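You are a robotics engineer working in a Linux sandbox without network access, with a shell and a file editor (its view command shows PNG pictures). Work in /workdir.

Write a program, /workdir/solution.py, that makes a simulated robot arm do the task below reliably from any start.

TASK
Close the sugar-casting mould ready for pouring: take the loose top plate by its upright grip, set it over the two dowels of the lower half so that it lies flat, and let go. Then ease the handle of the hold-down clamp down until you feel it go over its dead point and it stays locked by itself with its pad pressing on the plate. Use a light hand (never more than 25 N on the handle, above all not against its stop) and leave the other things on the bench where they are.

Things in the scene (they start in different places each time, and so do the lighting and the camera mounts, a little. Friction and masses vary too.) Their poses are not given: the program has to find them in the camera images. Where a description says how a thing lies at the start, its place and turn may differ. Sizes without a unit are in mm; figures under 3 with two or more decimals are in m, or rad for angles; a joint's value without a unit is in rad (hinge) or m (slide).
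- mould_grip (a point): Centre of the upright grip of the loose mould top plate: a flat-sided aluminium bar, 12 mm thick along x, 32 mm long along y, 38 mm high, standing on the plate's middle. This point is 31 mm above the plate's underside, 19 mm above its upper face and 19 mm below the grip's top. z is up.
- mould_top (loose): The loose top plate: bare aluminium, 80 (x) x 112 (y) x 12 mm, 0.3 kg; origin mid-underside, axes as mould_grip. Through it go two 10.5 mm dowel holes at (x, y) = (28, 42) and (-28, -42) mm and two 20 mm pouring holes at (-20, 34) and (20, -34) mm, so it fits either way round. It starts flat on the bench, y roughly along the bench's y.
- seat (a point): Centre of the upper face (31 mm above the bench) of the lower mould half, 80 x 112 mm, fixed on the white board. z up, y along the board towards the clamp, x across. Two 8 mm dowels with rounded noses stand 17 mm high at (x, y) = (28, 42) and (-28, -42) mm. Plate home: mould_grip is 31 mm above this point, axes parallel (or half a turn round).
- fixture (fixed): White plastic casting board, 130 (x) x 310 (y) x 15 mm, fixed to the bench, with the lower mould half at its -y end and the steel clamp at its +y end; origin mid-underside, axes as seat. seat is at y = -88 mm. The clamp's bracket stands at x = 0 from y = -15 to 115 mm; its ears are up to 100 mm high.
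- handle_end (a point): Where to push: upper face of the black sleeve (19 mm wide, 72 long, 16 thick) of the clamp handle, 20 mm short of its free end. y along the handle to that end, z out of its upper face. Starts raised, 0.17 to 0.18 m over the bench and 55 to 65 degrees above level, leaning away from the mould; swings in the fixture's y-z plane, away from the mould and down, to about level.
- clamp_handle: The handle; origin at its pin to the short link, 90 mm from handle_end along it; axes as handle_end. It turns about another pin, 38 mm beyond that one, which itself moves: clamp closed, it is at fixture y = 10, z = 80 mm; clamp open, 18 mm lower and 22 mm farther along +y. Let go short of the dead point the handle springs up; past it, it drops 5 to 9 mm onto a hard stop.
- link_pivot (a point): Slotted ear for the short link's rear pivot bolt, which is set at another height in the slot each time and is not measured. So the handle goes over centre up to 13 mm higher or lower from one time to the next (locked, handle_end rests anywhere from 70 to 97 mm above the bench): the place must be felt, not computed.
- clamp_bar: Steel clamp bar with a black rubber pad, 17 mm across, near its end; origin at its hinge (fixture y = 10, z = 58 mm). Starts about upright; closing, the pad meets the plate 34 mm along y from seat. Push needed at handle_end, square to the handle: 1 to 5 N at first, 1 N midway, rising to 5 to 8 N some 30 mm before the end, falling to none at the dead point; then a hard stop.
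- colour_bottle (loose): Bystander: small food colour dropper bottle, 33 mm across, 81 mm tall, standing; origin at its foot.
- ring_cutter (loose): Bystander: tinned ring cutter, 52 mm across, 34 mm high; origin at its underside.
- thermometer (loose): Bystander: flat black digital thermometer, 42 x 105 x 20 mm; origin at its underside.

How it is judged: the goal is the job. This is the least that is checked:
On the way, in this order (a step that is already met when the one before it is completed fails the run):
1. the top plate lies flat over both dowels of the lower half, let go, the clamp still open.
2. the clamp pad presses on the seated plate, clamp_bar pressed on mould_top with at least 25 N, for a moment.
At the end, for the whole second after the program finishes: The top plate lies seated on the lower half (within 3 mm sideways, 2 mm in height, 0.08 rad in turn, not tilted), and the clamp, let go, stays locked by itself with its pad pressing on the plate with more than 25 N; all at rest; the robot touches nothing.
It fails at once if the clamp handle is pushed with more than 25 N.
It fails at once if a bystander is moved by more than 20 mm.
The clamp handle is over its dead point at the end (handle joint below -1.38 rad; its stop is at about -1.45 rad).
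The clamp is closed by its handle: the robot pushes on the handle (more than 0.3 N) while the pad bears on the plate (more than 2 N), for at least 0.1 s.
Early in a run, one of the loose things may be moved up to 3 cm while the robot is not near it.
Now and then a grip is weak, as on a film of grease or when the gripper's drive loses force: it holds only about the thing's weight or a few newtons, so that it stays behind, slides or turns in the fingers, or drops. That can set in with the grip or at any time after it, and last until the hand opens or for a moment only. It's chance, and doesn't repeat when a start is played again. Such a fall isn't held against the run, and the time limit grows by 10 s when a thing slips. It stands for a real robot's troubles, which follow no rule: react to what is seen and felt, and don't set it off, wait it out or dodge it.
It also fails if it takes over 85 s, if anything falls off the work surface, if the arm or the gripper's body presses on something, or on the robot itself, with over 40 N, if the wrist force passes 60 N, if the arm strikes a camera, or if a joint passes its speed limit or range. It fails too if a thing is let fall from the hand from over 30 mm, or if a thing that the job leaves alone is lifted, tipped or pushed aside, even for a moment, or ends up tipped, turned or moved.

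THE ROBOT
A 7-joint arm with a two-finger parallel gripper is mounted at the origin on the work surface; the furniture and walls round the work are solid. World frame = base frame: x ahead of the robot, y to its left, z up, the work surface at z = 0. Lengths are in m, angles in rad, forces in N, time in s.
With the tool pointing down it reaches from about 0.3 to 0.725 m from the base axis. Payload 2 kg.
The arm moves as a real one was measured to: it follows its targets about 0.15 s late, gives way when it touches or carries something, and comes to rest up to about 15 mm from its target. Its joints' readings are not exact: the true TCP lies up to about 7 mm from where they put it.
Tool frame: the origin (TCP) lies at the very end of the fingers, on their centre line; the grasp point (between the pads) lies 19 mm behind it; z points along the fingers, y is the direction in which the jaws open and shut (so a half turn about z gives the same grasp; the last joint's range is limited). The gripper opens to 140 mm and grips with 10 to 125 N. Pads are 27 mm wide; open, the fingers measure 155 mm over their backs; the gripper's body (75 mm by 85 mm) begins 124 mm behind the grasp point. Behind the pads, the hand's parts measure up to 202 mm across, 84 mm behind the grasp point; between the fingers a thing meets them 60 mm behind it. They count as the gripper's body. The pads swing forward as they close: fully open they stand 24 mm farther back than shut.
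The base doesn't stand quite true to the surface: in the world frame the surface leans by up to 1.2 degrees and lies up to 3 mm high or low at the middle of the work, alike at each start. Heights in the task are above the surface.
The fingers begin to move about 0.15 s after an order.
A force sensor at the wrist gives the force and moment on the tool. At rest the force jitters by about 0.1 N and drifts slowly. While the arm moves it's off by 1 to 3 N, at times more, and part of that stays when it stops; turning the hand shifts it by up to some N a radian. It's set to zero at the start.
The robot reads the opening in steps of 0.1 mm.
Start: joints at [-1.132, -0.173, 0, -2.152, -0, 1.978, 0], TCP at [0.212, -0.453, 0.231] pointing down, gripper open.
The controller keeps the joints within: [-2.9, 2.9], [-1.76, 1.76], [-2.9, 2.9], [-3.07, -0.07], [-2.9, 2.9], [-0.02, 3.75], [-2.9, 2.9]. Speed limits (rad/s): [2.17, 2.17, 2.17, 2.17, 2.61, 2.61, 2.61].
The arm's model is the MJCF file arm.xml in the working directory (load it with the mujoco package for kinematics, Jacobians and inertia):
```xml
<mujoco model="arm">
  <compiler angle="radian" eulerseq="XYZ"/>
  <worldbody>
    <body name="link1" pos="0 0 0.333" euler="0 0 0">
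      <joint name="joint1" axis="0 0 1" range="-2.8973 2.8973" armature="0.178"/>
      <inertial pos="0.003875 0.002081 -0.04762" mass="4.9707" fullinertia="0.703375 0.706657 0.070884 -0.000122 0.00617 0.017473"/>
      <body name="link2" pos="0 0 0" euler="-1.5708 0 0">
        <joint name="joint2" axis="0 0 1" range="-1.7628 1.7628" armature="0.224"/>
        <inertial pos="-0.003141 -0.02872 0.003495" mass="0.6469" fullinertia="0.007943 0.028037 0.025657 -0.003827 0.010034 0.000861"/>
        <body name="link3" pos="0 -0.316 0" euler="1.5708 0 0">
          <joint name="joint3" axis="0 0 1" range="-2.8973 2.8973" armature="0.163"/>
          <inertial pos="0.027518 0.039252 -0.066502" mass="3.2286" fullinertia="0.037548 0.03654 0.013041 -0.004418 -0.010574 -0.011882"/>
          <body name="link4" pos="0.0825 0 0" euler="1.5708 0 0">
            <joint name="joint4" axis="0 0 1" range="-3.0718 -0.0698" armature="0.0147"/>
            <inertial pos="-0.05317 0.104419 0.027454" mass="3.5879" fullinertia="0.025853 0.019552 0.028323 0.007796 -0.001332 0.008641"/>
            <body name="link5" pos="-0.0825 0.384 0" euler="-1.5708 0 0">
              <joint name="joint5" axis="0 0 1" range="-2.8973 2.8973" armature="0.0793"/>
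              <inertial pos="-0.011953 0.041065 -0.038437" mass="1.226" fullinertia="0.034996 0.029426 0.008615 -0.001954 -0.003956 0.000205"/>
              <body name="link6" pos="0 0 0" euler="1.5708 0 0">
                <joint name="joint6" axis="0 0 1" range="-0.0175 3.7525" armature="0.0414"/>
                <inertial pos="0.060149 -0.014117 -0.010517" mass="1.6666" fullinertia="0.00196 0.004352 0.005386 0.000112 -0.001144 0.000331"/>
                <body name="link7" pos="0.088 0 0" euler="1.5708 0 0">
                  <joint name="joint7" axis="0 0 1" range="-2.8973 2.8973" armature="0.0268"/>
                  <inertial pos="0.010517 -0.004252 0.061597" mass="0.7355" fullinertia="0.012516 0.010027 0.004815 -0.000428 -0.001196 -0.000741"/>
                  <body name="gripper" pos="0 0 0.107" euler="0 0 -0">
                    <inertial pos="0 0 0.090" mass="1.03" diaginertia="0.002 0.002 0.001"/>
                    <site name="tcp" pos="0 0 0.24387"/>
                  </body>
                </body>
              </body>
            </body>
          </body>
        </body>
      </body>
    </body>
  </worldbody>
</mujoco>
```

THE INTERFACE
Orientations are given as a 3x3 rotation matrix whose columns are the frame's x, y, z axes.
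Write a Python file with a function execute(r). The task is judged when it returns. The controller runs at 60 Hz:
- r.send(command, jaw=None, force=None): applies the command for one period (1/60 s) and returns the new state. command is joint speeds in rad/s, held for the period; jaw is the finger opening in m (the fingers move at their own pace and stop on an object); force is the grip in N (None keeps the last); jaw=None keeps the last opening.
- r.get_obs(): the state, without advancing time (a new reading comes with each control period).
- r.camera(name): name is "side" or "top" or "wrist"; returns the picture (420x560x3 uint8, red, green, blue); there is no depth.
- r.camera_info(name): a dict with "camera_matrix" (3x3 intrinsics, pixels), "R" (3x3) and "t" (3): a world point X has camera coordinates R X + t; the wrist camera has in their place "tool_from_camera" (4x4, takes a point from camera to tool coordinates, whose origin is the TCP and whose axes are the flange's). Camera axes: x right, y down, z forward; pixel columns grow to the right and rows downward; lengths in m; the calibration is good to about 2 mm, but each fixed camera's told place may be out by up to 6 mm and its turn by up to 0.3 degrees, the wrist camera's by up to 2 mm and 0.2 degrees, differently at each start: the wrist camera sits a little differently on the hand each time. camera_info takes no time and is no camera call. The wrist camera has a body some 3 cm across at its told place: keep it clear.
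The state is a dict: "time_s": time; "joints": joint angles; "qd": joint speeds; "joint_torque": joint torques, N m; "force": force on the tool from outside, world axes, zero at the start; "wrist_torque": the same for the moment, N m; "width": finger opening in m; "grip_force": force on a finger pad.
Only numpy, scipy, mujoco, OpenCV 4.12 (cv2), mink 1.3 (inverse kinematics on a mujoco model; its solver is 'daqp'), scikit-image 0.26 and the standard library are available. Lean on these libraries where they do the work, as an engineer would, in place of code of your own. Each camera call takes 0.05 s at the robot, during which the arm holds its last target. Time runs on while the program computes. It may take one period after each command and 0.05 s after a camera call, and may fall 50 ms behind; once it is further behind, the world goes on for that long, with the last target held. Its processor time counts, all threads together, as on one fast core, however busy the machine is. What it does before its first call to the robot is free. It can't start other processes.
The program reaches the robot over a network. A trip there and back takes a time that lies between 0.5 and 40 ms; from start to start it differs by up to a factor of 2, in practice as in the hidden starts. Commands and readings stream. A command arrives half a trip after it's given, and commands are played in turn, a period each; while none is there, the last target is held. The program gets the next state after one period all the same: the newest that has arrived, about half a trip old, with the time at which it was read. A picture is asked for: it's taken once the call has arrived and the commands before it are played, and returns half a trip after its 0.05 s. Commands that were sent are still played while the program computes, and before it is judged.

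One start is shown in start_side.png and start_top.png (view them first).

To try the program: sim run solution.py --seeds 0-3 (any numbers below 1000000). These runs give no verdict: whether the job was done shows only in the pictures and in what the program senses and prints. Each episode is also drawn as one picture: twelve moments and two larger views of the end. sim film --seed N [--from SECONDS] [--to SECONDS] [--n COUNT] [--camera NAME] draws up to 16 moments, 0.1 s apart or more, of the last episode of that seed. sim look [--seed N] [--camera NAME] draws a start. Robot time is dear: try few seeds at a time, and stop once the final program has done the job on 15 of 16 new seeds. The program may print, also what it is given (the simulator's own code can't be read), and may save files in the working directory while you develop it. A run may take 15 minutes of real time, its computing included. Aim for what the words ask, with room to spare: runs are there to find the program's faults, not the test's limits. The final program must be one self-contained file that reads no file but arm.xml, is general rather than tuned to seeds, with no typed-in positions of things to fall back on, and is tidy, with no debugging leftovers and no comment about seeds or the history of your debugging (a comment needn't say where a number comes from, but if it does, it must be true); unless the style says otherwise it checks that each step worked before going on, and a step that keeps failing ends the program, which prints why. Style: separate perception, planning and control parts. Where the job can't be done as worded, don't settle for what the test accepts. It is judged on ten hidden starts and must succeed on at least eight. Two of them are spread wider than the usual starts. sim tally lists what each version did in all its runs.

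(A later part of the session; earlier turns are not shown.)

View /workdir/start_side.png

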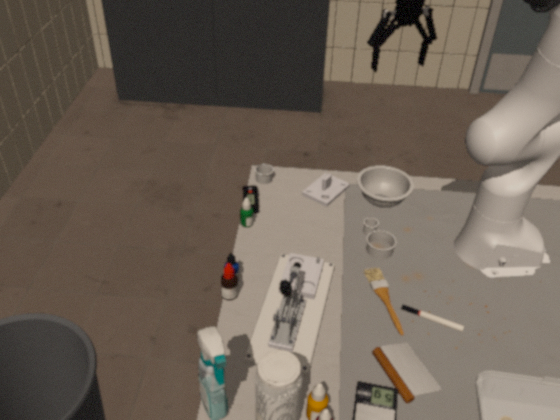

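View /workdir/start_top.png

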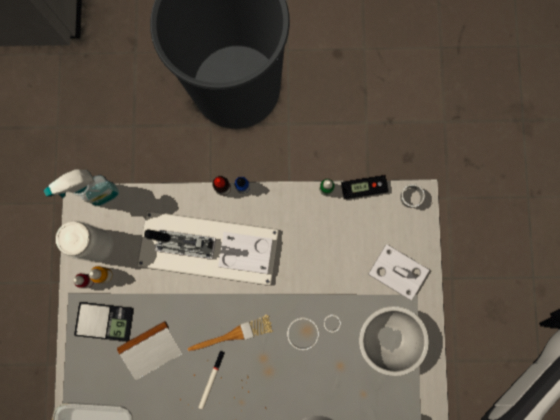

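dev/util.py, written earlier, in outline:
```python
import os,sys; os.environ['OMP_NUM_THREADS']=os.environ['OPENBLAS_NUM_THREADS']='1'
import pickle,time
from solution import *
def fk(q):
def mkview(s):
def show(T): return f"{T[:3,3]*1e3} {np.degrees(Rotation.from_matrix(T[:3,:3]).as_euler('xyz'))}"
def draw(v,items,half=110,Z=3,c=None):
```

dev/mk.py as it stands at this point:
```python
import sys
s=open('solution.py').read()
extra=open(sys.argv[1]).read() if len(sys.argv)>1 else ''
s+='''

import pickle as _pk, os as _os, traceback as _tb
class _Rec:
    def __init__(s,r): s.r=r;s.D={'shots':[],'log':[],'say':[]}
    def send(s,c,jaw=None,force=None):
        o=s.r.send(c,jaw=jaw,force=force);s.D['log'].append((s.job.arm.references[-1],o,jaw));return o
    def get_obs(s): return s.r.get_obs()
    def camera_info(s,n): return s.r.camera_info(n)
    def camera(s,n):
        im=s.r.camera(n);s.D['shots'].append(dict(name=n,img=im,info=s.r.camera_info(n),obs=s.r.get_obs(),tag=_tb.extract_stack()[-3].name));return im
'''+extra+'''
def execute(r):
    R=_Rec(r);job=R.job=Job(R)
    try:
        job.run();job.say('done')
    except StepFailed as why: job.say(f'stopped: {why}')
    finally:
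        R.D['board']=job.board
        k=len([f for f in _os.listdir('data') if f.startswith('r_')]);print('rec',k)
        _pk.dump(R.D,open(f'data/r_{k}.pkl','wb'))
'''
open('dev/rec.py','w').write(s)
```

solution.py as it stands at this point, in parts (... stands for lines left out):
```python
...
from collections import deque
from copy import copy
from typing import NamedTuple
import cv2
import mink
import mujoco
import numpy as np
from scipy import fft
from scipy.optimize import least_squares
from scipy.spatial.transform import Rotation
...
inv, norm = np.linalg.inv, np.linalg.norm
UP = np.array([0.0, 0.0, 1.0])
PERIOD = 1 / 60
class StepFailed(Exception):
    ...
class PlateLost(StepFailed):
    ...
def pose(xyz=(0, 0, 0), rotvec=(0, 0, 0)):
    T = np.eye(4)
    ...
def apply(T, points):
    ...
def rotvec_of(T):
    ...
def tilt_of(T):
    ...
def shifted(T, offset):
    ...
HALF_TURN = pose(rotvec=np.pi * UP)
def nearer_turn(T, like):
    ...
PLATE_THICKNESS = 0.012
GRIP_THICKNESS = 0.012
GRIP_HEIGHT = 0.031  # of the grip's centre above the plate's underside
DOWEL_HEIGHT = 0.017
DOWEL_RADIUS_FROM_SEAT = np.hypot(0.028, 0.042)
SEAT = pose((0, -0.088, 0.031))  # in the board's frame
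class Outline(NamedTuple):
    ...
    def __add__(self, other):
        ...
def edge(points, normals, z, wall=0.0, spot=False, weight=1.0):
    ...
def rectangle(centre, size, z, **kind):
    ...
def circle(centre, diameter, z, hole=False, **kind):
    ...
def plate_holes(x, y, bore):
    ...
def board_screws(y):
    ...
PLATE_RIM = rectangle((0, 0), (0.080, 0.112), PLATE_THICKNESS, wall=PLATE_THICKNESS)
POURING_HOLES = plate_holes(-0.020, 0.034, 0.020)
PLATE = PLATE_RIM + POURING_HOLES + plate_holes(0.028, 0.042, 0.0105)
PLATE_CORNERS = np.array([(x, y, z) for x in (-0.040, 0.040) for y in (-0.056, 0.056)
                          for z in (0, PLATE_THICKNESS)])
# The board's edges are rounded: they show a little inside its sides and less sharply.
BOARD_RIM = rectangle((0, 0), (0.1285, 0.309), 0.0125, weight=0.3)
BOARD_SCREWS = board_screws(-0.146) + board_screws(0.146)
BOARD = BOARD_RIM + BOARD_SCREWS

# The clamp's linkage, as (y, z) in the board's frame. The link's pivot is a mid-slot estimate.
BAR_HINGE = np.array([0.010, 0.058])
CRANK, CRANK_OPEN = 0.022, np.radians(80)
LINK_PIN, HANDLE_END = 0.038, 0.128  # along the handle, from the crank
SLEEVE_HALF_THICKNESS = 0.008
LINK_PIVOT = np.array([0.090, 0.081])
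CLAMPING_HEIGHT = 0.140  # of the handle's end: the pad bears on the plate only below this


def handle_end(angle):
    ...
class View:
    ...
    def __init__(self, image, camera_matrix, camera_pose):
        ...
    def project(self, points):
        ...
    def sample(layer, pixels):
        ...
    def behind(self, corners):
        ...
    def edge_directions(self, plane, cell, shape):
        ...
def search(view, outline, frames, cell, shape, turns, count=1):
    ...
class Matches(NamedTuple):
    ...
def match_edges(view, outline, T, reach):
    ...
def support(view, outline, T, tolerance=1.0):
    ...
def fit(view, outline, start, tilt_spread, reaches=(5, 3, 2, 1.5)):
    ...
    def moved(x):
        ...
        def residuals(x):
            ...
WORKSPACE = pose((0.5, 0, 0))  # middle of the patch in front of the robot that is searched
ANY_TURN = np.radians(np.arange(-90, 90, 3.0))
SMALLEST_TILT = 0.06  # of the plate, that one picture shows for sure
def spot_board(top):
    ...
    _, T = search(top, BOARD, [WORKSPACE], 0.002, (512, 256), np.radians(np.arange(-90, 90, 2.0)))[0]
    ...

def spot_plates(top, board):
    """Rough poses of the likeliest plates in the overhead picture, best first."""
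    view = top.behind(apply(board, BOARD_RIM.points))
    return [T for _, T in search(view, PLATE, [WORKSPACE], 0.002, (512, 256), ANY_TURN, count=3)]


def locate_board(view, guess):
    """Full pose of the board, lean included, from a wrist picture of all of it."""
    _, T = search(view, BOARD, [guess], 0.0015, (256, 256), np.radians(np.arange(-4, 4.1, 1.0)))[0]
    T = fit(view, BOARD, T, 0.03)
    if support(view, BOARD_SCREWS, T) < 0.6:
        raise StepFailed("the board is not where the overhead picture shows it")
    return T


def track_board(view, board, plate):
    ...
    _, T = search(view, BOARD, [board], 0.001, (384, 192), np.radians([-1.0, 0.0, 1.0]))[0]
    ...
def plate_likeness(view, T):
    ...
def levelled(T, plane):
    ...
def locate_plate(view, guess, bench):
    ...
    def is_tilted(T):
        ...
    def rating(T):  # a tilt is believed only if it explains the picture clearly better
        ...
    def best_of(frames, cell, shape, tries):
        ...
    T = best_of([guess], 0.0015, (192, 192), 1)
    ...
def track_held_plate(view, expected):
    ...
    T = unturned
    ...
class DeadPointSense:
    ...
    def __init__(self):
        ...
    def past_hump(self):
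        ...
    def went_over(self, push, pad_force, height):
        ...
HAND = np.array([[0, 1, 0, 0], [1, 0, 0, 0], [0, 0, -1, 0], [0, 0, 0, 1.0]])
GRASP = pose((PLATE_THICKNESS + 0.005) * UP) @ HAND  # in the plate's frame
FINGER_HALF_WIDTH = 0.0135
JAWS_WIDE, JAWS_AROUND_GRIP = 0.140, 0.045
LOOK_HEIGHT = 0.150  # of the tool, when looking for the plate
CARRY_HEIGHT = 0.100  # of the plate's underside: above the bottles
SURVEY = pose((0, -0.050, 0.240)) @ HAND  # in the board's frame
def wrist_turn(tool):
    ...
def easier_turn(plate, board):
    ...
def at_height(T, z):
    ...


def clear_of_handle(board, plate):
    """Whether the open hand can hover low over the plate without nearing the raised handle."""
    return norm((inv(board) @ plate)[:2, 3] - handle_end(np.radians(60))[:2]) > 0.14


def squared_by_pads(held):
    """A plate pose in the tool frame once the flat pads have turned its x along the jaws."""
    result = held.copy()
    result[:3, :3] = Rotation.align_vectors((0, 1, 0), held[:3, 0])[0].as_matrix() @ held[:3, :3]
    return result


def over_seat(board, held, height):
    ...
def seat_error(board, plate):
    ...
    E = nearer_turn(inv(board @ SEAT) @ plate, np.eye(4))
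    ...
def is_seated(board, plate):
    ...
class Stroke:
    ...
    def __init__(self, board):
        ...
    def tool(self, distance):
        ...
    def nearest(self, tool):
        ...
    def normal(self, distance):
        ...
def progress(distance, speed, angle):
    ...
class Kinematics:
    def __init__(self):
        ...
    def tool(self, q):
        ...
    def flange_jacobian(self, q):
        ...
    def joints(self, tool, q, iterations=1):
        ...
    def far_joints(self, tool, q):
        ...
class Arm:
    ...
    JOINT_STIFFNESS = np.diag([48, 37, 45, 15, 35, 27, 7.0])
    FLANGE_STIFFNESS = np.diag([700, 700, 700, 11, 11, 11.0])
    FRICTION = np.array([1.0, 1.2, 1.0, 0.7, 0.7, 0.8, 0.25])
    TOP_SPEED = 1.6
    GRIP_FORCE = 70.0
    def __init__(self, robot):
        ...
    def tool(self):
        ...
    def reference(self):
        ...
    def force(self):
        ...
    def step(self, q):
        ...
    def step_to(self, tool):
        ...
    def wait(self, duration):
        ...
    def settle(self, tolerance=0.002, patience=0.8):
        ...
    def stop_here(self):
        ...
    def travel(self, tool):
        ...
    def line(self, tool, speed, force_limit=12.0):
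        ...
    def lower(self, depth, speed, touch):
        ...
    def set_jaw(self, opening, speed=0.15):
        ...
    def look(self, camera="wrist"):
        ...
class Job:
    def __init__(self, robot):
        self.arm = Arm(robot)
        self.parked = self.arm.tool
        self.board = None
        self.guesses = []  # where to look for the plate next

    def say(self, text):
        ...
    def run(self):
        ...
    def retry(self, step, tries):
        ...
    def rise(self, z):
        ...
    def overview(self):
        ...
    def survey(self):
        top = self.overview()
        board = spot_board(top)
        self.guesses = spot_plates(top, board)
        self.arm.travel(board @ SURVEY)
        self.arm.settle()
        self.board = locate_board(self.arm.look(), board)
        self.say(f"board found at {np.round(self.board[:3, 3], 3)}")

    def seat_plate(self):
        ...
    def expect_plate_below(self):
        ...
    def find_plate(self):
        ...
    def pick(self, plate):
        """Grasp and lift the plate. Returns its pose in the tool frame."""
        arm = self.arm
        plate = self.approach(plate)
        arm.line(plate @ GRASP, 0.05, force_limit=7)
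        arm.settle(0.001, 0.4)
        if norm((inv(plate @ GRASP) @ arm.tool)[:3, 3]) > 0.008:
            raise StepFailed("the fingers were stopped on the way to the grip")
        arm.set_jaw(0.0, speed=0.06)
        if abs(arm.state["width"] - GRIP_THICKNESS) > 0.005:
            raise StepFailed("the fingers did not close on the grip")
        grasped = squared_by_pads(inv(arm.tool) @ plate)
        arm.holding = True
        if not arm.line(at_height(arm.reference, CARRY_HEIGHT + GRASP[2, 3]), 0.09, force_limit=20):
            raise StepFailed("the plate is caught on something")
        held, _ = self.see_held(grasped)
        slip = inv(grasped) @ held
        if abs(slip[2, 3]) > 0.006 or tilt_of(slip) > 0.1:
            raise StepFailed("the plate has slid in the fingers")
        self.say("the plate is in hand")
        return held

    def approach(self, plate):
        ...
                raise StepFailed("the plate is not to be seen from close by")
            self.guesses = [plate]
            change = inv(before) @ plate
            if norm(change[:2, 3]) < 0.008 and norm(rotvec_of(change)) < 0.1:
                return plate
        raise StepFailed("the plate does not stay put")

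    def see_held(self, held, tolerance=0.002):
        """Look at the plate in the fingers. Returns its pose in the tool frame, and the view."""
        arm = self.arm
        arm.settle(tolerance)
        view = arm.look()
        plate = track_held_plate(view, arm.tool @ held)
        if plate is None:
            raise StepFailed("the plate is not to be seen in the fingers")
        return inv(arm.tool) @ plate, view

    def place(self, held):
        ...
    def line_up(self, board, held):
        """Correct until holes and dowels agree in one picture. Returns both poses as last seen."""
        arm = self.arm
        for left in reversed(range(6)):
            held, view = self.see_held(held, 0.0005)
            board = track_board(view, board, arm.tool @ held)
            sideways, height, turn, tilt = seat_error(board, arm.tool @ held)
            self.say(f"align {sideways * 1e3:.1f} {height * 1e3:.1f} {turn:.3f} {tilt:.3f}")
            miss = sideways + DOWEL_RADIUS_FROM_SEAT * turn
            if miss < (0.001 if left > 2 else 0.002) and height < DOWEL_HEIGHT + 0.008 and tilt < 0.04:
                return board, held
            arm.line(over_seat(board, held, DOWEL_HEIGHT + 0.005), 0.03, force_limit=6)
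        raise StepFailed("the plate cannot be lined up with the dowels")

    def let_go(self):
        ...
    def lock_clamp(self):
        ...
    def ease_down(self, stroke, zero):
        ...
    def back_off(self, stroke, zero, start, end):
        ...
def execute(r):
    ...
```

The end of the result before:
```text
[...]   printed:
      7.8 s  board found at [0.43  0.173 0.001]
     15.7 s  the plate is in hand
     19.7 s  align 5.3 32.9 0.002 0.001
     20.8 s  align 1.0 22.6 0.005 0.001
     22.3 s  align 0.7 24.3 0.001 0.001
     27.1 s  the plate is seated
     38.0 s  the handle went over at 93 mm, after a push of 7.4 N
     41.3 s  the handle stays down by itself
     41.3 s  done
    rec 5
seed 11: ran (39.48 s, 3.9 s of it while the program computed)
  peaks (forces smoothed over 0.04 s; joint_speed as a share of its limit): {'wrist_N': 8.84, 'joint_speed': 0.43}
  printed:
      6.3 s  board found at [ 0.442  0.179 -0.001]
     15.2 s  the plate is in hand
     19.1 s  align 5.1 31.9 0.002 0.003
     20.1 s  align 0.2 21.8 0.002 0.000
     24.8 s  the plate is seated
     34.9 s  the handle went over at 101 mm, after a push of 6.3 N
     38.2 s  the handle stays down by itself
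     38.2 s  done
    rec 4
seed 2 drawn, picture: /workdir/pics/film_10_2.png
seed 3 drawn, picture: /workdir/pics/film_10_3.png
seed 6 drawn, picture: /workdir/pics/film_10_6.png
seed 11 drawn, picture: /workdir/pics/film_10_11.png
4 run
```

```bash
cd /workdir; python dev/plot.py 4 26 37.5 5 29 40.5; cp data/m.png data/m2.png; python dev/plot.py 4 8 24 5 9 26; cat > dev/ends.py <<'E'
import cv2,sys,numpy as np
ims=[cv2.imread(f)[675:] for f in sys.argv[1:]];ims=[cv2.resize(i,None,fx=.8,fy=.8,interpolation=cv2.INTER_AREA) for i in ims];ims+=[ims[0]*0]*(len(ims)%2)
cv2.imwrite('data/e.png',np.vstack([np.hstack(ims[i:i+2]) for i in range(0,len(ims),2)]))
E
python dev/ends.py pics/film_10_*; sim film --seed 11 --from 27 --to 38 --n 12 --camera side
```

View /workdir/data/m2.png

View /workdir/data/m.png

View /workdir/data/e.png

```text
picture: /workdir/pics/part_0_11.png
```

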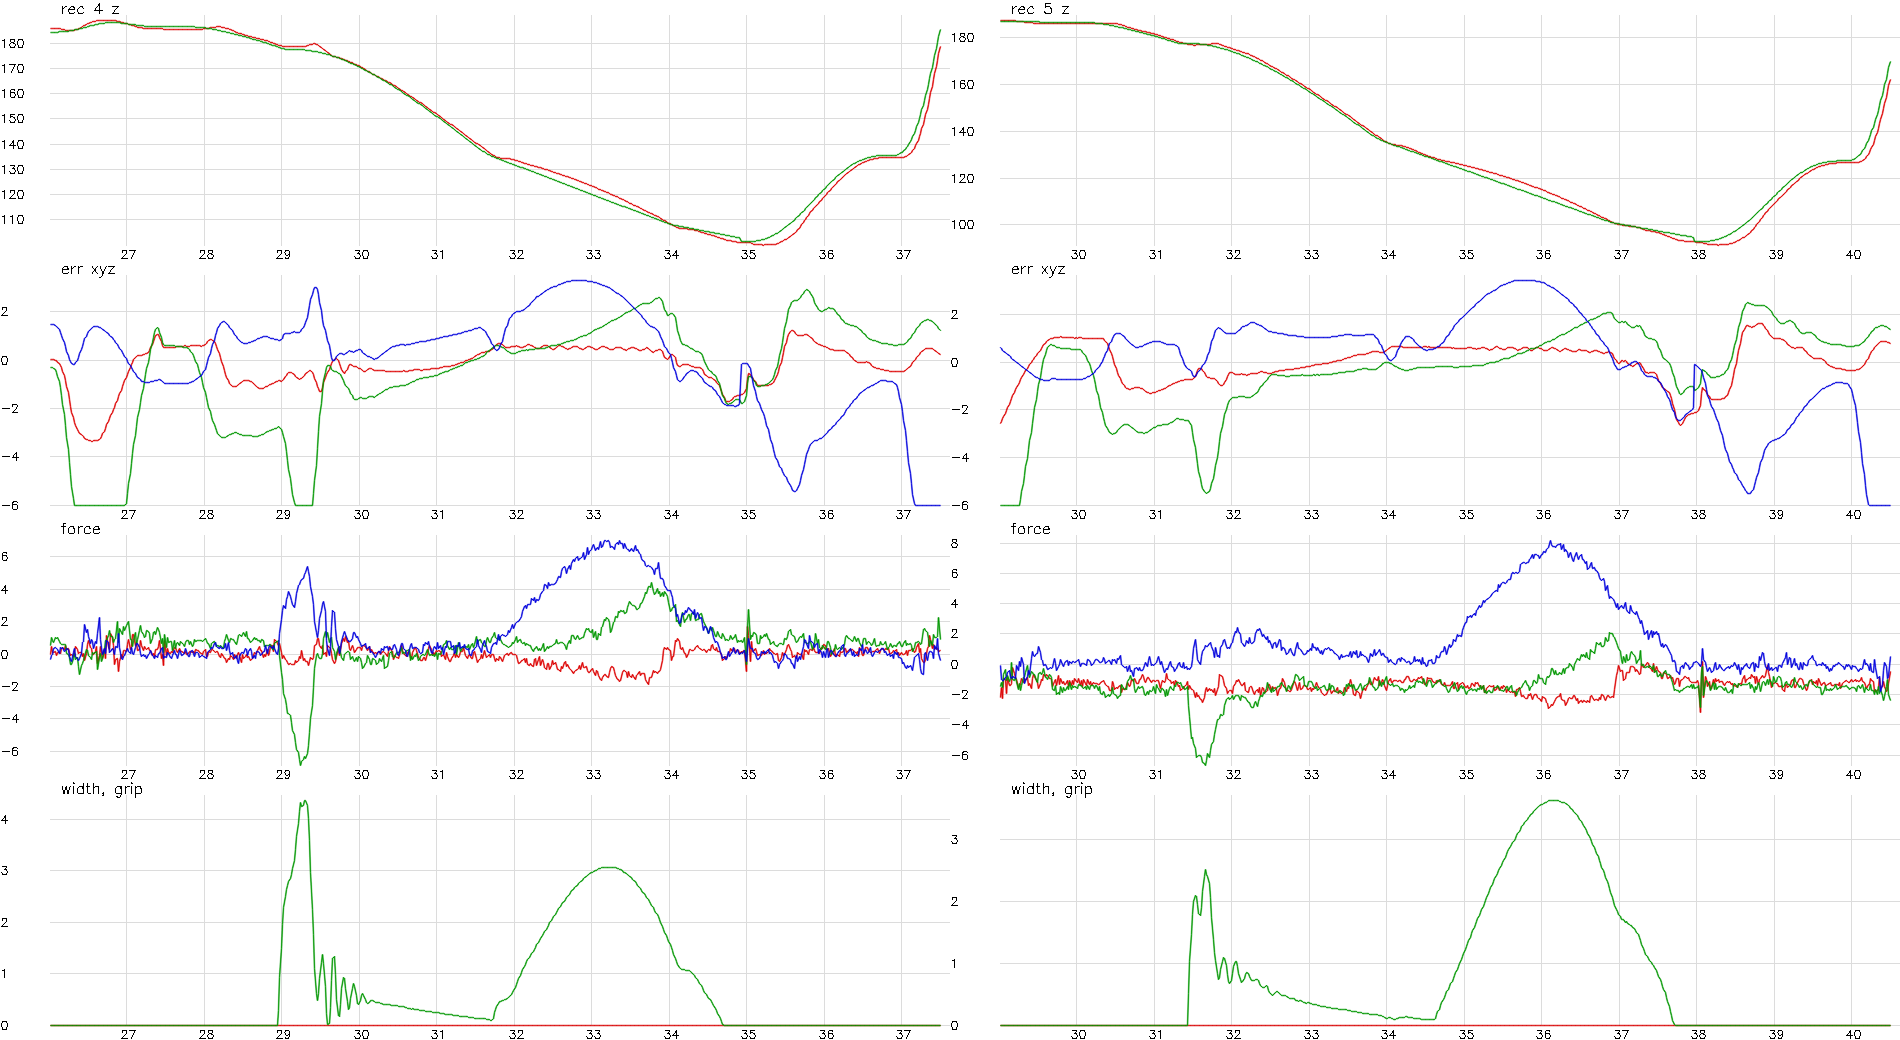

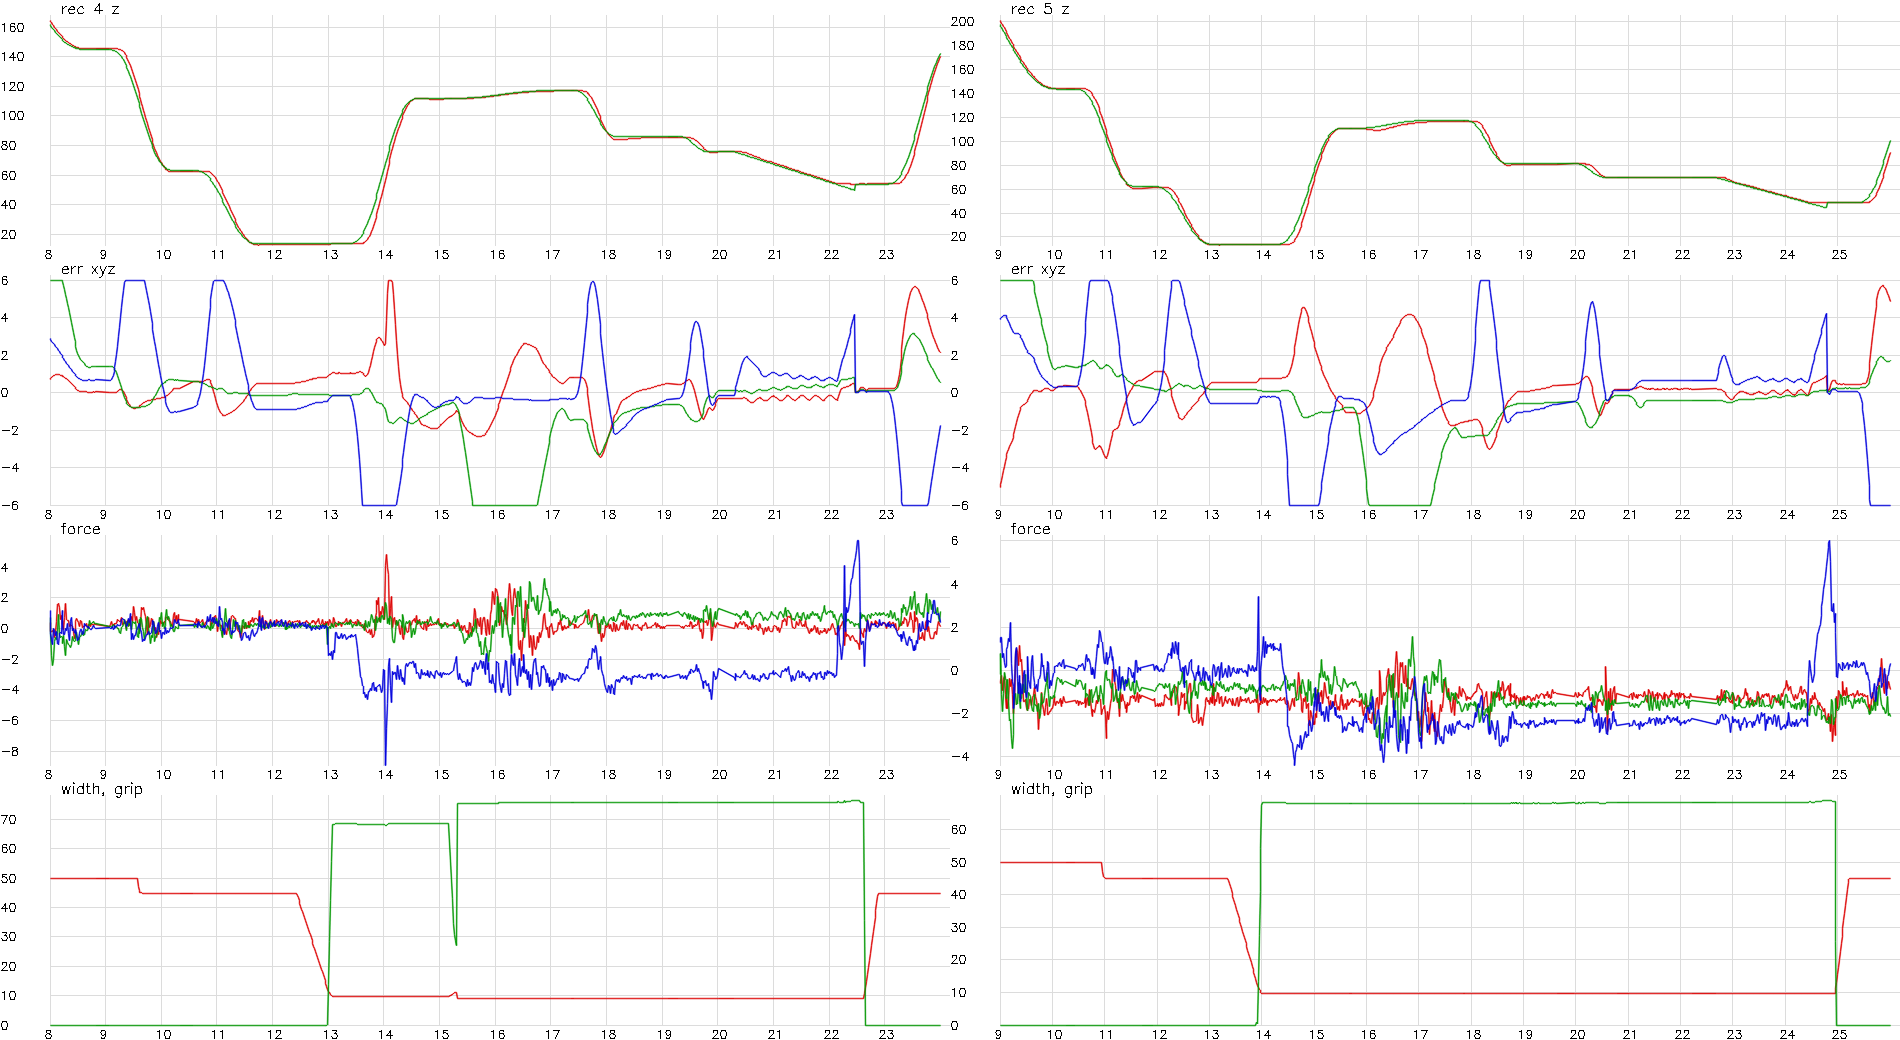

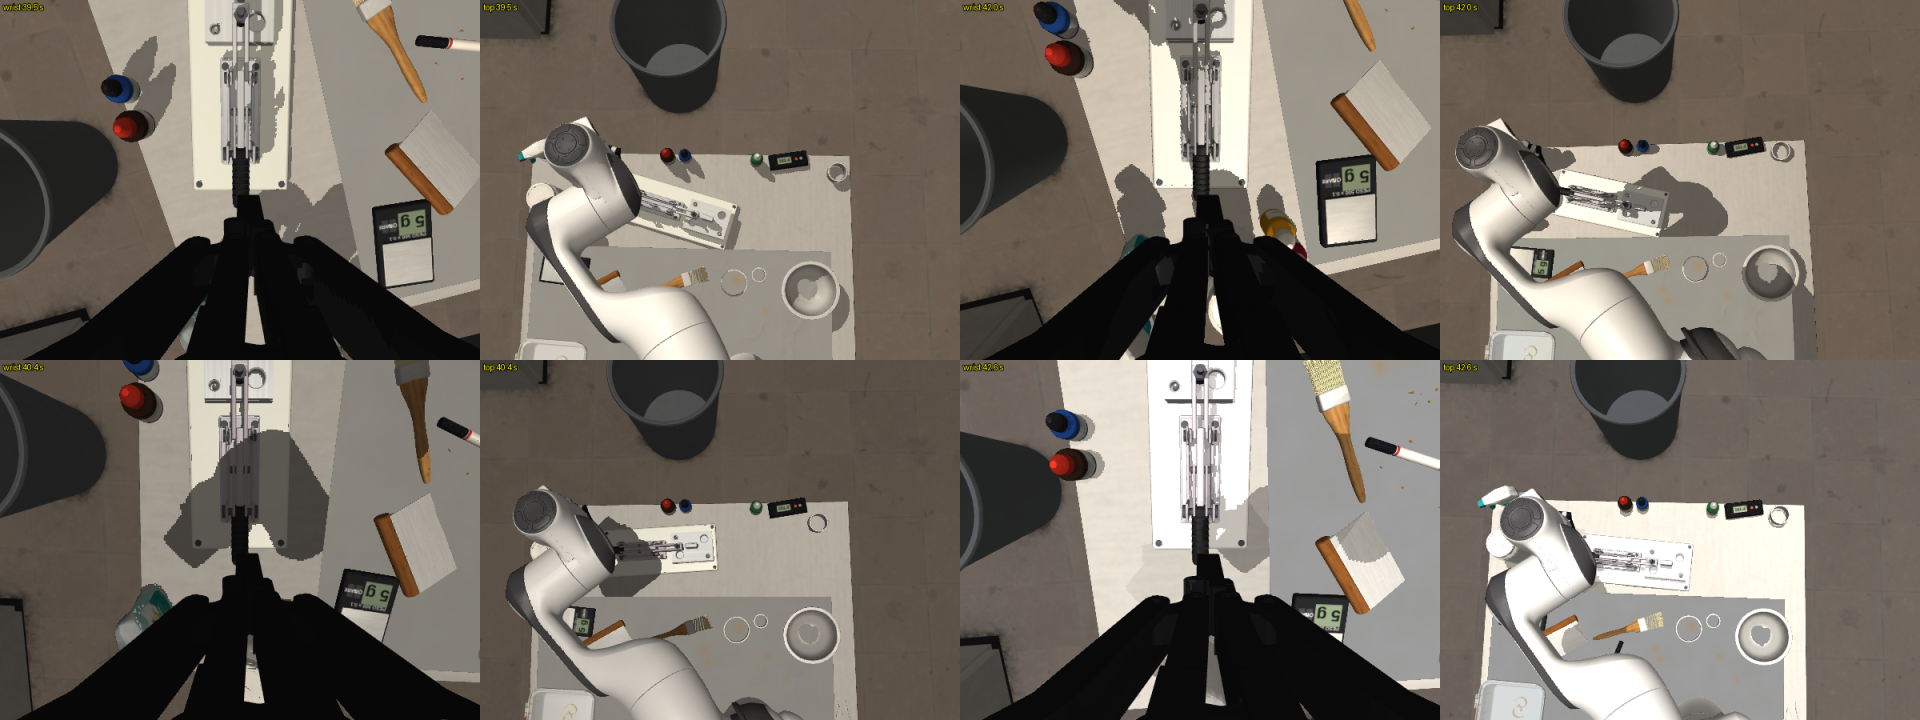

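```bash
cd /workdir; cat > dev/t7.py <<'E'
from util import *
D=pickle.load(open('data/r_4.pkl','rb'));P=pickle.load(open('data/p1_0.pkl','rb'))
ims=[D['shots'][i]['img'][...,::-1].copy() for i in (2,3,4)]+[cv2.resize(P['shots'][1]['img'][150:255,305:445,::-1],(560,420),interpolation=cv2.INTER_CUBIC)]
tile(ims,2)
V=[mkview(P['shots'][i]) for i in (0,1,2)]
res=[]
for z in np.arange(.04,.075,.004):
  for d in np.arange(.13,.17,.003):
    O=circle((0,0),d,z);s,T=search(V[0],O,[WORKSPACE],.002,(512,384),np.zeros(1))[0]
    res.append((s+sum(support(v,O,T,2.5) for v in V[1:]),s,z,d,*T[:2,3]))
print(np.array(sorted(res)[::-1][:8])*[1,1,1e3,1e3,1e3,1e3])
E
python dev/t7.py; for s in $(seq 100 139); do sim look --seed $s --camera top; done | tail -1
```

View /workdir/data/m.png

```text
[[   2.65    0.99   52.    130.    238.   -166.  ]
 [   2.63    0.99   60.    130.    238.   -164.  ]
 [   2.59    0.99   56.    130.    238.   -166.  ]
 [   2.52    0.99   52.    133.    238.   -166.  ]
 [   2.52    0.99   44.    133.    236.   -168.  ]
 [   2.49    0.99   64.    133.    238.   -164.  ]
 [   2.48    0.99   64.    130.    238.   -164.  ]
 [   2.48    0.99   56.    133.    238.   -166.  ]]
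picture: /workdir/pics/look_57.png
```

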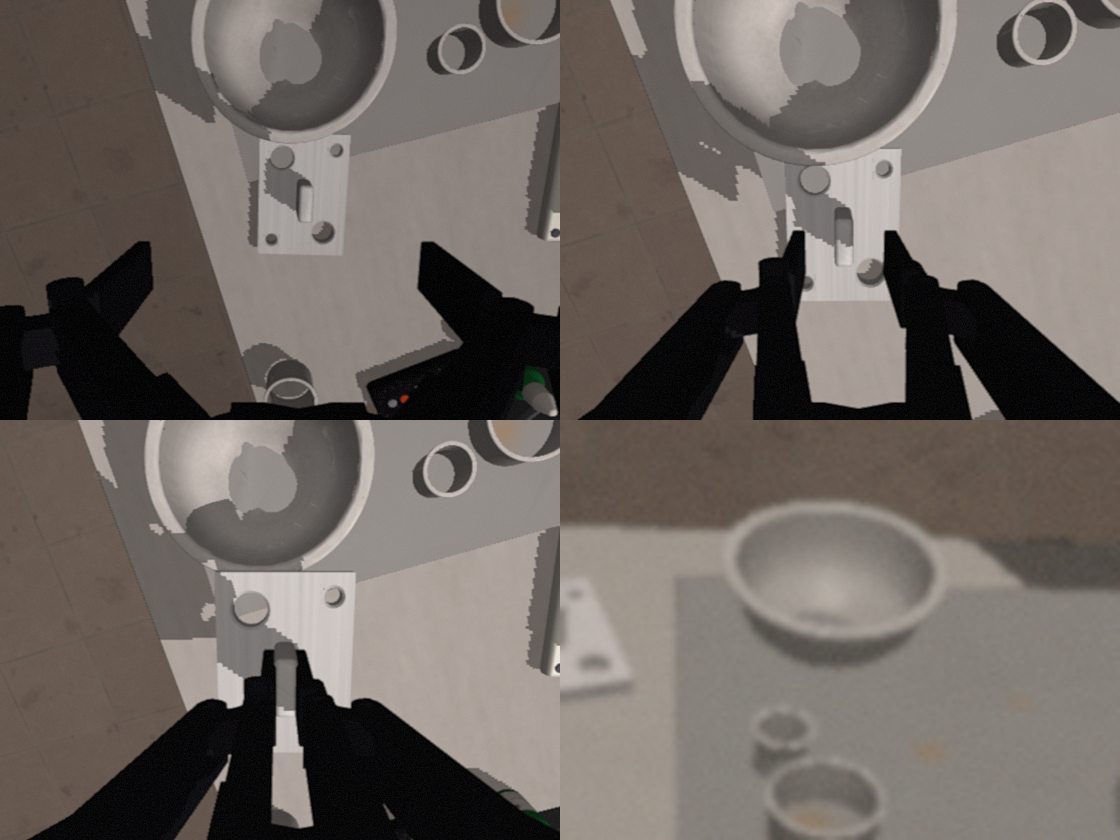

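```bash
cd /workdir; cat > dev/t8.py <<'E'
from util import *
from multiprocessing import Pool
P=pickle.load(open('data/p1_0.pkl','rb'))['shots'][0]
RIM=circle((0,0),.131,.055)+circle((0,0),.147,.055)
def f(i):
    v=mkview(dict(P,img=cv2.imread(f'pics/look_{i}.png')[...,::-1].copy()))
    b=spot_board(v);ps=search(v.behind(apply(b,BOARD_RIM.points)),PLATE,[WORKSPACE],.002,(512,256),ANY_TURN,count=2);p=ps[0][1]
    bs=search(v,RIM,[WORKSPACE],.002,(512,384),np.zeros(1),count=2);w=bs[0][1]
    c=norm(apply(p,PLATE_RIM.points)[:,:2]-w[:2,3],axis=1).min()-.0735
    off=np.array([.238,-.166])-w[:2,3]
    im=v.image[...,::-1].copy()
    for O,T in((BOARD,b),(PLATE,p),(RIM,w)):
        for a in v.project(apply(T,O.points))[::2]:im[min(int(a[1]+.5),419),int(a[0]+.5)]=(0,0,255)
    cv2.circle(im,tuple(v.project(apply(b,SEAT[:3,3])).astype(int)),3,(255,0,0),-1)
    return (i-6 if i<18 else i+82,ps[0][0],ps[1][0],bs[0][0],bs[1][0],c*1e3,*(p[:2,3]+off)*1e3,*(b[:2,3]+off)*1e3,np.degrees(rotvec_of(b)[2]),*(apply(b,np.array([0,.125,0]))[:2]+off)*1e3),im[150:400,40:470]
R=Pool(4).map(f,range(6,58));A=np.array([r[0] for r in R]);print(A[np.argsort(A[:,5])][:14]);print(A.min(0));print(A.max(0));tile([r[1] for r in R[12:]],5)
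E
python dev/t8.py
```

View /workdir/data/m.png

```text
[[  11.      0.85    0.32    0.96    0.4     8.35  368.   -212.    444.    186.    -16.    478.45  306.16]
 [   3.      0.93    0.39    0.87    0.25   25.92  402.   -138.    464.    234.      4.    455.28  358.7 ]
 [ 113.      0.86    0.35    0.95    0.3    28.04  390.   -208.    462.    136.      2.    457.64  260.92]
 [ 134.      0.85    0.43    0.86    0.38   30.86  394.   -162.    434.    260.     10.    412.29  383.1 ]
 [ 105.      0.88    0.43    0.93    0.35   32.5   384.   -214.    426.    246.      2.    421.64  370.92]
 [ 108.      0.95    0.44    0.97    0.3    34.01  394.   -220.    416.    232.     -6.    429.07  356.32]
 [ 119.      0.92    0.35    0.97    0.33   39.46  398.   -156.    462.    244.    -10.    483.71  367.1 ]
 [ 136.      0.82    0.42    0.89    0.24   42.21  418.   -160.    444.    104.     -6.    457.07  228.32]
 [ 107.      0.9     0.38    0.97    0.29   44.5   396.   -192.    410.    128.     10.    388.29  251.1 ]
 [ 135.      0.87    0.38    0.97    0.31   44.81  414.   -112.    466.    166.     16.    431.55  286.16]
 [ 138.      0.91    0.32    0.84    0.32   47.43  398.   -188.    404.    152.     14.    373.76  273.29]
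 [   8.      0.92    0.36    0.96    0.34   49.76  412.   -136.    396.    198.     12.    370.01  320.27]
 [ 112.      0.91    0.38    0.98    0.33   53.08  420.   -226.    418.    226.    -16.    452.45  346.16]
 [ 132.      0.91    0.35    0.93    0.34   54.16  414.   -220.    422.    198.     12.    396.01  320.27]]
[   0.      0.71    0.31    0.78    0.24    8.35  368.   -242.    392.     72.    -16.    370.01  196.92]
[139.     0.95   0.46   0.98   0.45 137.48 490.    -6.   480.   280.    18.   500.45 403.78]
```

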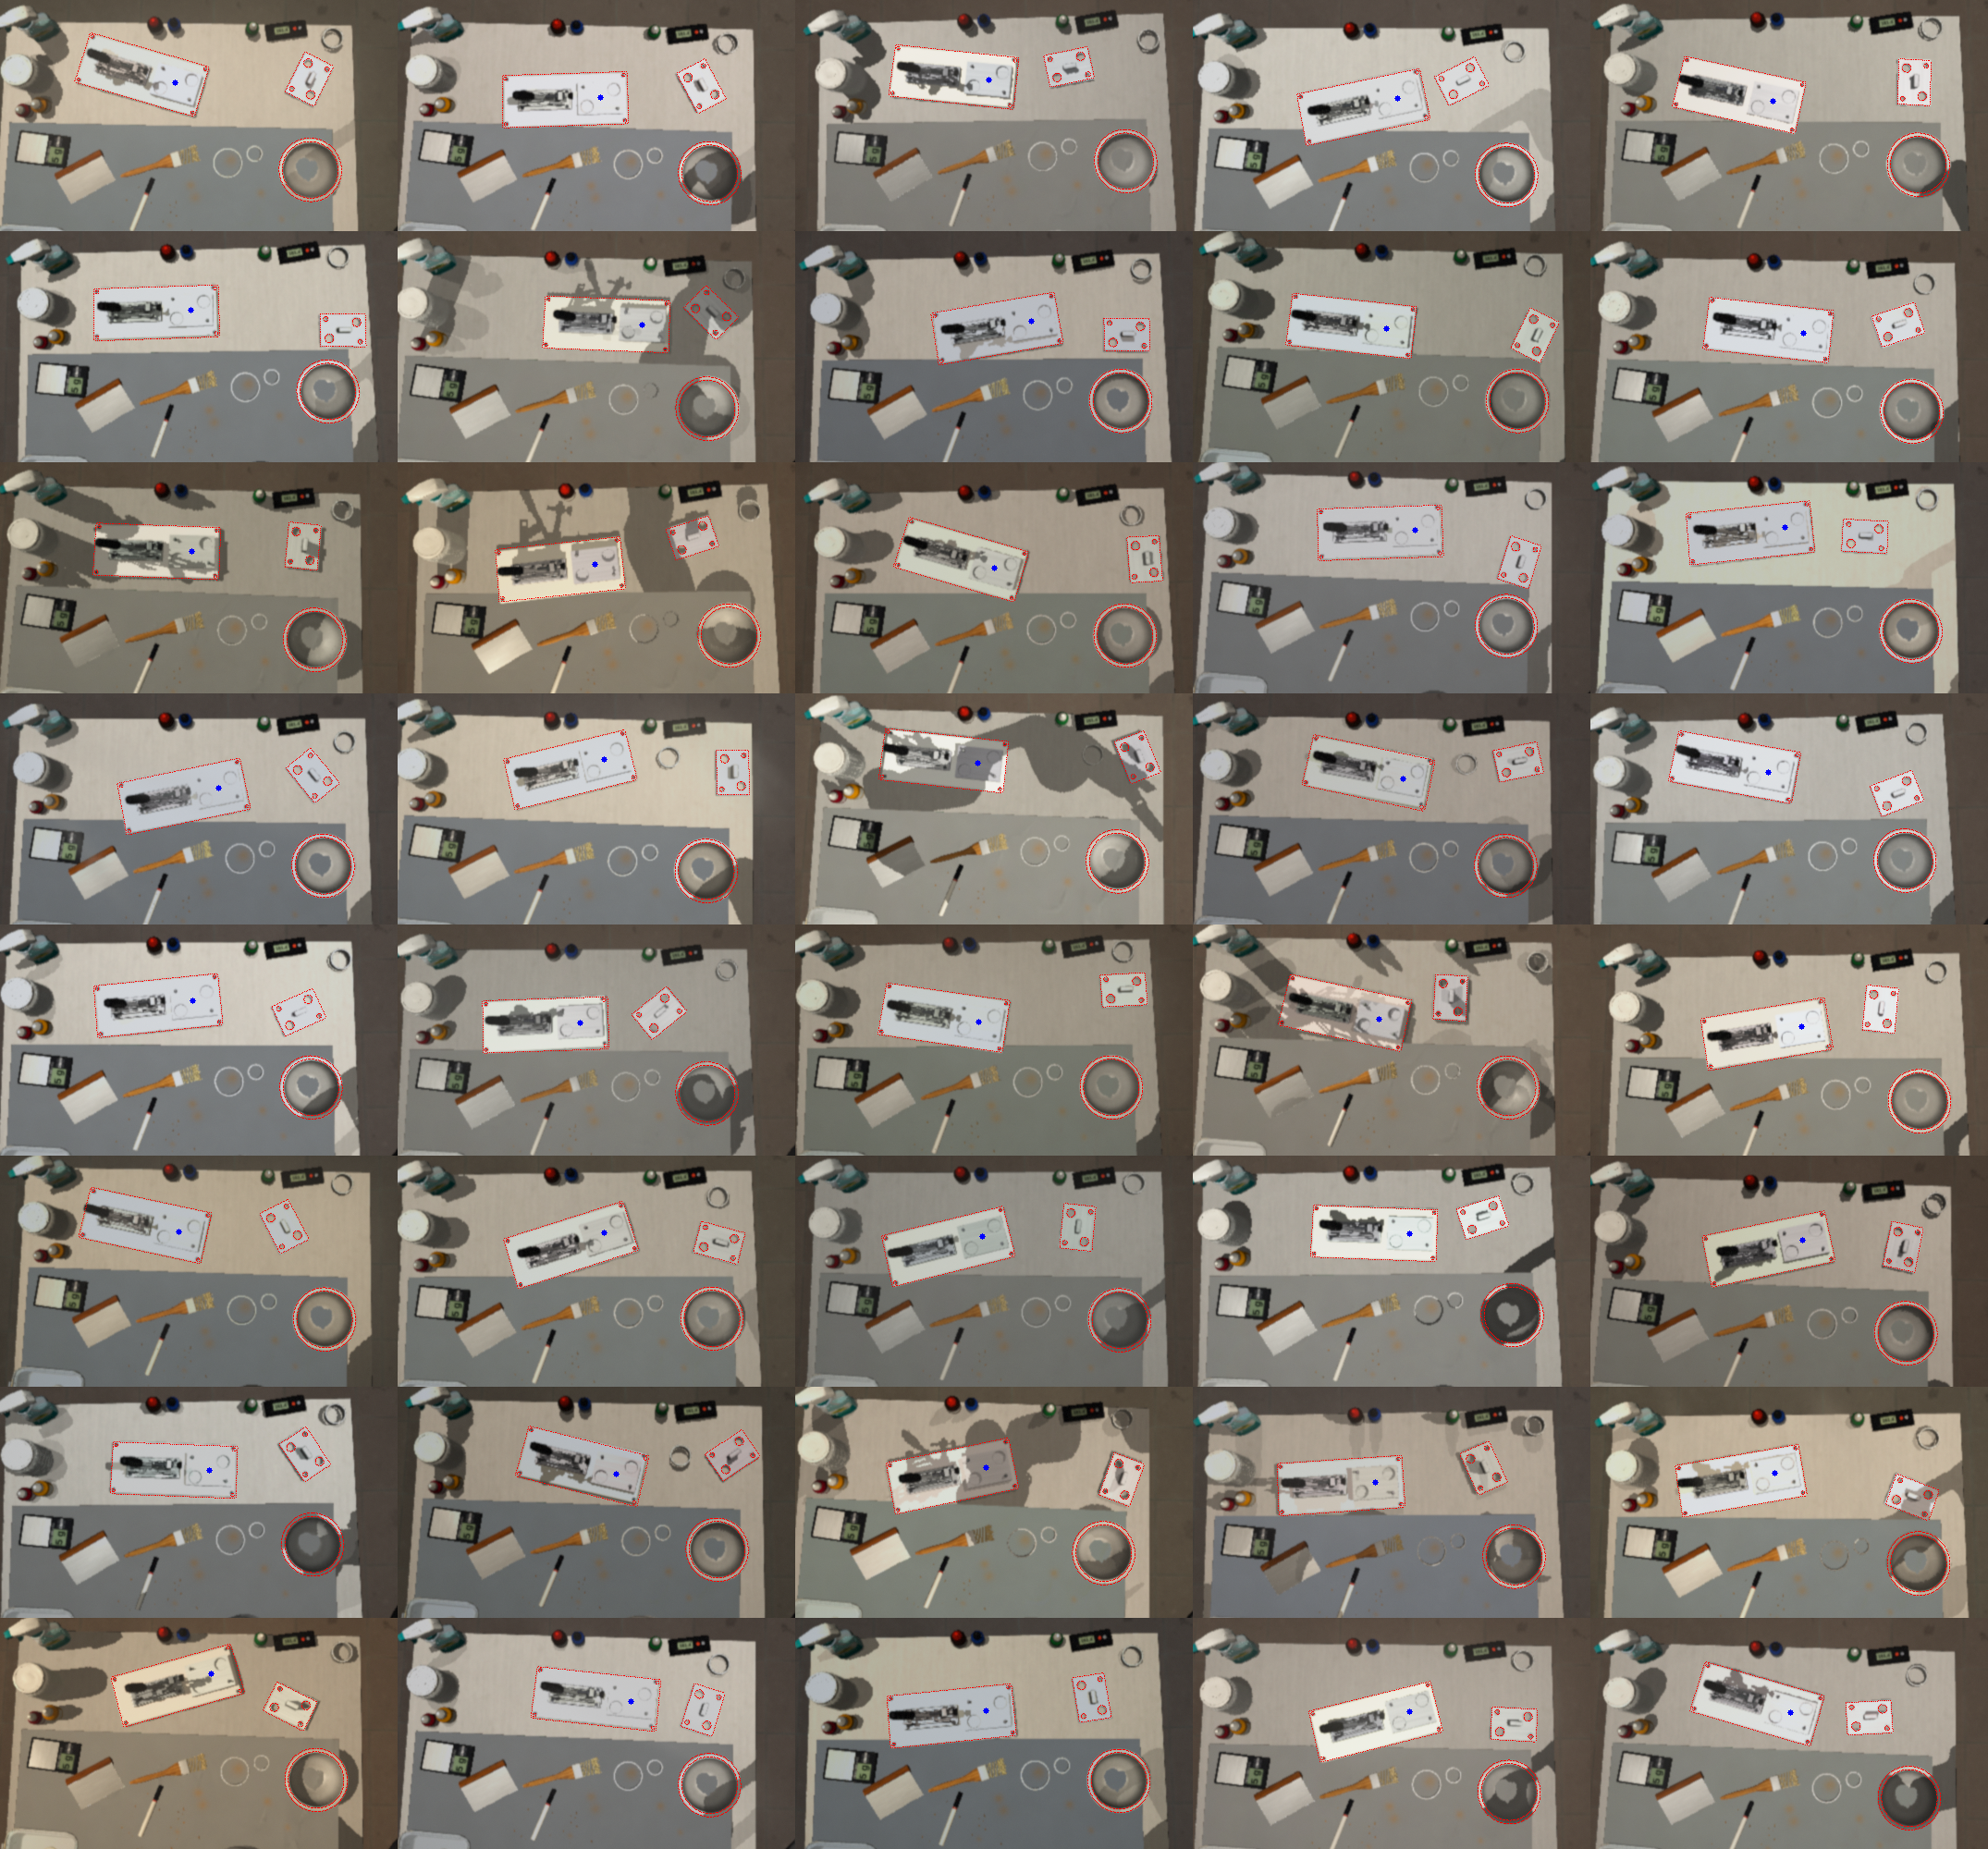

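```bash
cd /workdir; python - <<'E'
exec(open('dev/ed.py').read())
rep("BOARD = BOARD_RIM + BOARD_SCREWS\n","""BOARD = BOARD_RIM + BOARD_SCREWS
# The mixing bowl flares out, so its rim can overhang a plate that lies beside it.
BOWL_DIAMETER = 0.147
BOWL_RIM = circle((0, 0), BOWL_DIAMETER, 0.055) + circle((0, 0), 0.131, 0.055)
""")
rep('''def locate_board(''','''def spot_bowl(top):
    """Place of the bowl in the overhead picture, or None."""
    score, T = search(top, BOWL_RIM, [WORKSPACE], 0.002, (512, 384), np.zeros(1))[0]
    return T[:3, 3] if score > 0.55 else None


def locate_board(''')
rep('''def squared_by_pads(''','''def way_out(plate, bowl, margin=0.018):
    """The level shift, if one is needed, that takes the plate clear of the bowl's rim."""
    if bowl is None:
        return None
    nearest = min((apply(plate, PLATE_RIM.points) - bowl) * (1, 1, 0), key=norm)
    lack = BOWL_DIAMETER / 2 + margin - norm(nearest)
    return lack * nearest / norm(nearest) if lack > 0 else None


def squared_by_pads(''')
rep("        self.board = None\n","        self.board = self.bowl = None\n")
rep("        self.guesses = spot_plates(top, board)\n","        self.guesses, self.bowl = spot_plates(top, board), spot_bowl(top)\n")
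rep('''        if not arm.line(at_height(arm.reference, CARRY_HEIGHT + GRASP[2, 3]), 0.09, force_limit=20):
            raise StepFailed("the plate is caught on something")
''','''        self.lift(way_out(plate, self.bowl))
''')
rep('''    def see_held(''','''    def lift(self, sidestep):
        start = self.arm.reference
        path = [] if sidestep is None else [shifted(start, sidestep + 0.015 * UP)]
        path.append(at_height(path[-1] if path else start, CARRY_HEIGHT + GRASP[2, 3]))
        for tool in path:
            if not self.arm.line(tool, 0.08, force_limit=20):
                raise StepFailed("the plate is caught on something")

    def see_held(''')
rep('''            held, view = self.see_held(held, 0.0005)
''','''            seen, view = self.see_held(held, 0.0005)
            # Close above the lower half the plate shows less clearly: only a real slip counts.
            slip = inv(held) @ seen
            if norm(slip[:3, 3]) > 0.002 or tilt_of(slip) > SMALLEST_TILT:
                held = seen
''')
save()
E
cat > dev/inj.py <<'E'
_place=Job.place
def _inj(self,held):
    if not _SC: return _place(self,held)
    x,y,yaw,drop=_SC.pop(0);arm=self.arm;b=self.board@SEAT@pose((x,y,0),(0,0,yaw))@inv(SEAT)
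    arm.travel(over_seat(b,held,CARRY_HEIGHT-SEAT[2,3]))
    if not drop: arm.lower(.11,.03,4.)
    self.say(f'INJECT {x} {y} {yaw} {drop}')
    arm.holding=False;arm.set_jaw(.03);arm.wait(.3)
    raise PlateLost('injected')
Job.place=_inj
Job.lock_clamp=lambda self:None
E
mk(){ (echo "_SC=$2"; cat dev/inj.py) > dev/x.py; python dev/mk.py dev/x.py; cp dev/rec.py dev/$1.py; }
mk a "[(0.008,-0.01,0.1,0),(0,-0.085,0.3,0),(0.01,-0.05,-0.2,0)]"; mk b "[(0,-0.16,0.5,1),(0.003,-0.03,0.1,1),(0.004,0.003,0,1)]"
sim run dev/a.py --seeds 11; sim run dev/b.py --seeds 5
```

```text
seed 11: ran (63.93 s, 6.28 s of it while the program computed)
  peaks (forces smoothed over 0.04 s; joint_speed as a share of its limit): {'wrist_N': 7.23, 'joint_speed': 0.43}
  printed:
      4.4 s  board found at [ 0.442  0.179 -0.001]
     13.4 s  the plate is in hand
     17.5 s  INJECT 0.008 -0.01 0.1 0
     18.7 s  injected; trying again
     27.5 s  the plate is in hand
     30.6 s  INJECT 0 -0.085 0.3 0
     31.8 s  injected; trying again
     40.1 s  the plate is in hand
     43.7 s  INJECT 0.01 -0.05 -0.2 0
     44.9 s  injected; trying again
     52.9 s  the plate is in hand
     55.9 s  align 4.3 31.7 0.005 0.002
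     57.5 s  align 0.9 22.0 0.001 0.001
     62.1 s  the plate is seated
     62.1 s  done
    rec 7
seed 11 drawn, picture: /workdir/pics/film_11_11.png
1 run
seed 5: ran (61.19 s, 8.53 s of it while the program computed)
  peaks (forces smoothed over 0.04 s; joint_speed as a share of its limit): {'wrist_N': 5.01, 'joint_speed': 0.45}
  printed:
      4.4 s  board found at [ 0.465  0.218 -0.001]
     12.7 s  the plate is in hand
     16.1 s  INJECT 0 -0.16 0.5 1
     17.3 s  injected; trying again
     25.6 s  the plate is in hand
     27.0 s  INJECT 0.003 -0.03 0.1 1
     28.2 s  injected; trying again
     37.3 s  the plate does not stay put; trying again
     45.7 s  the plate does not stay put; trying again
     57.1 s  the plate is in hand
     58.7 s  INJECT 0.004 0.003 0 1
     59.9 s  stopped: injected
    rec 8
seed 5 drawn, picture: /workdir/pics/film_12_5.png
1 run
```

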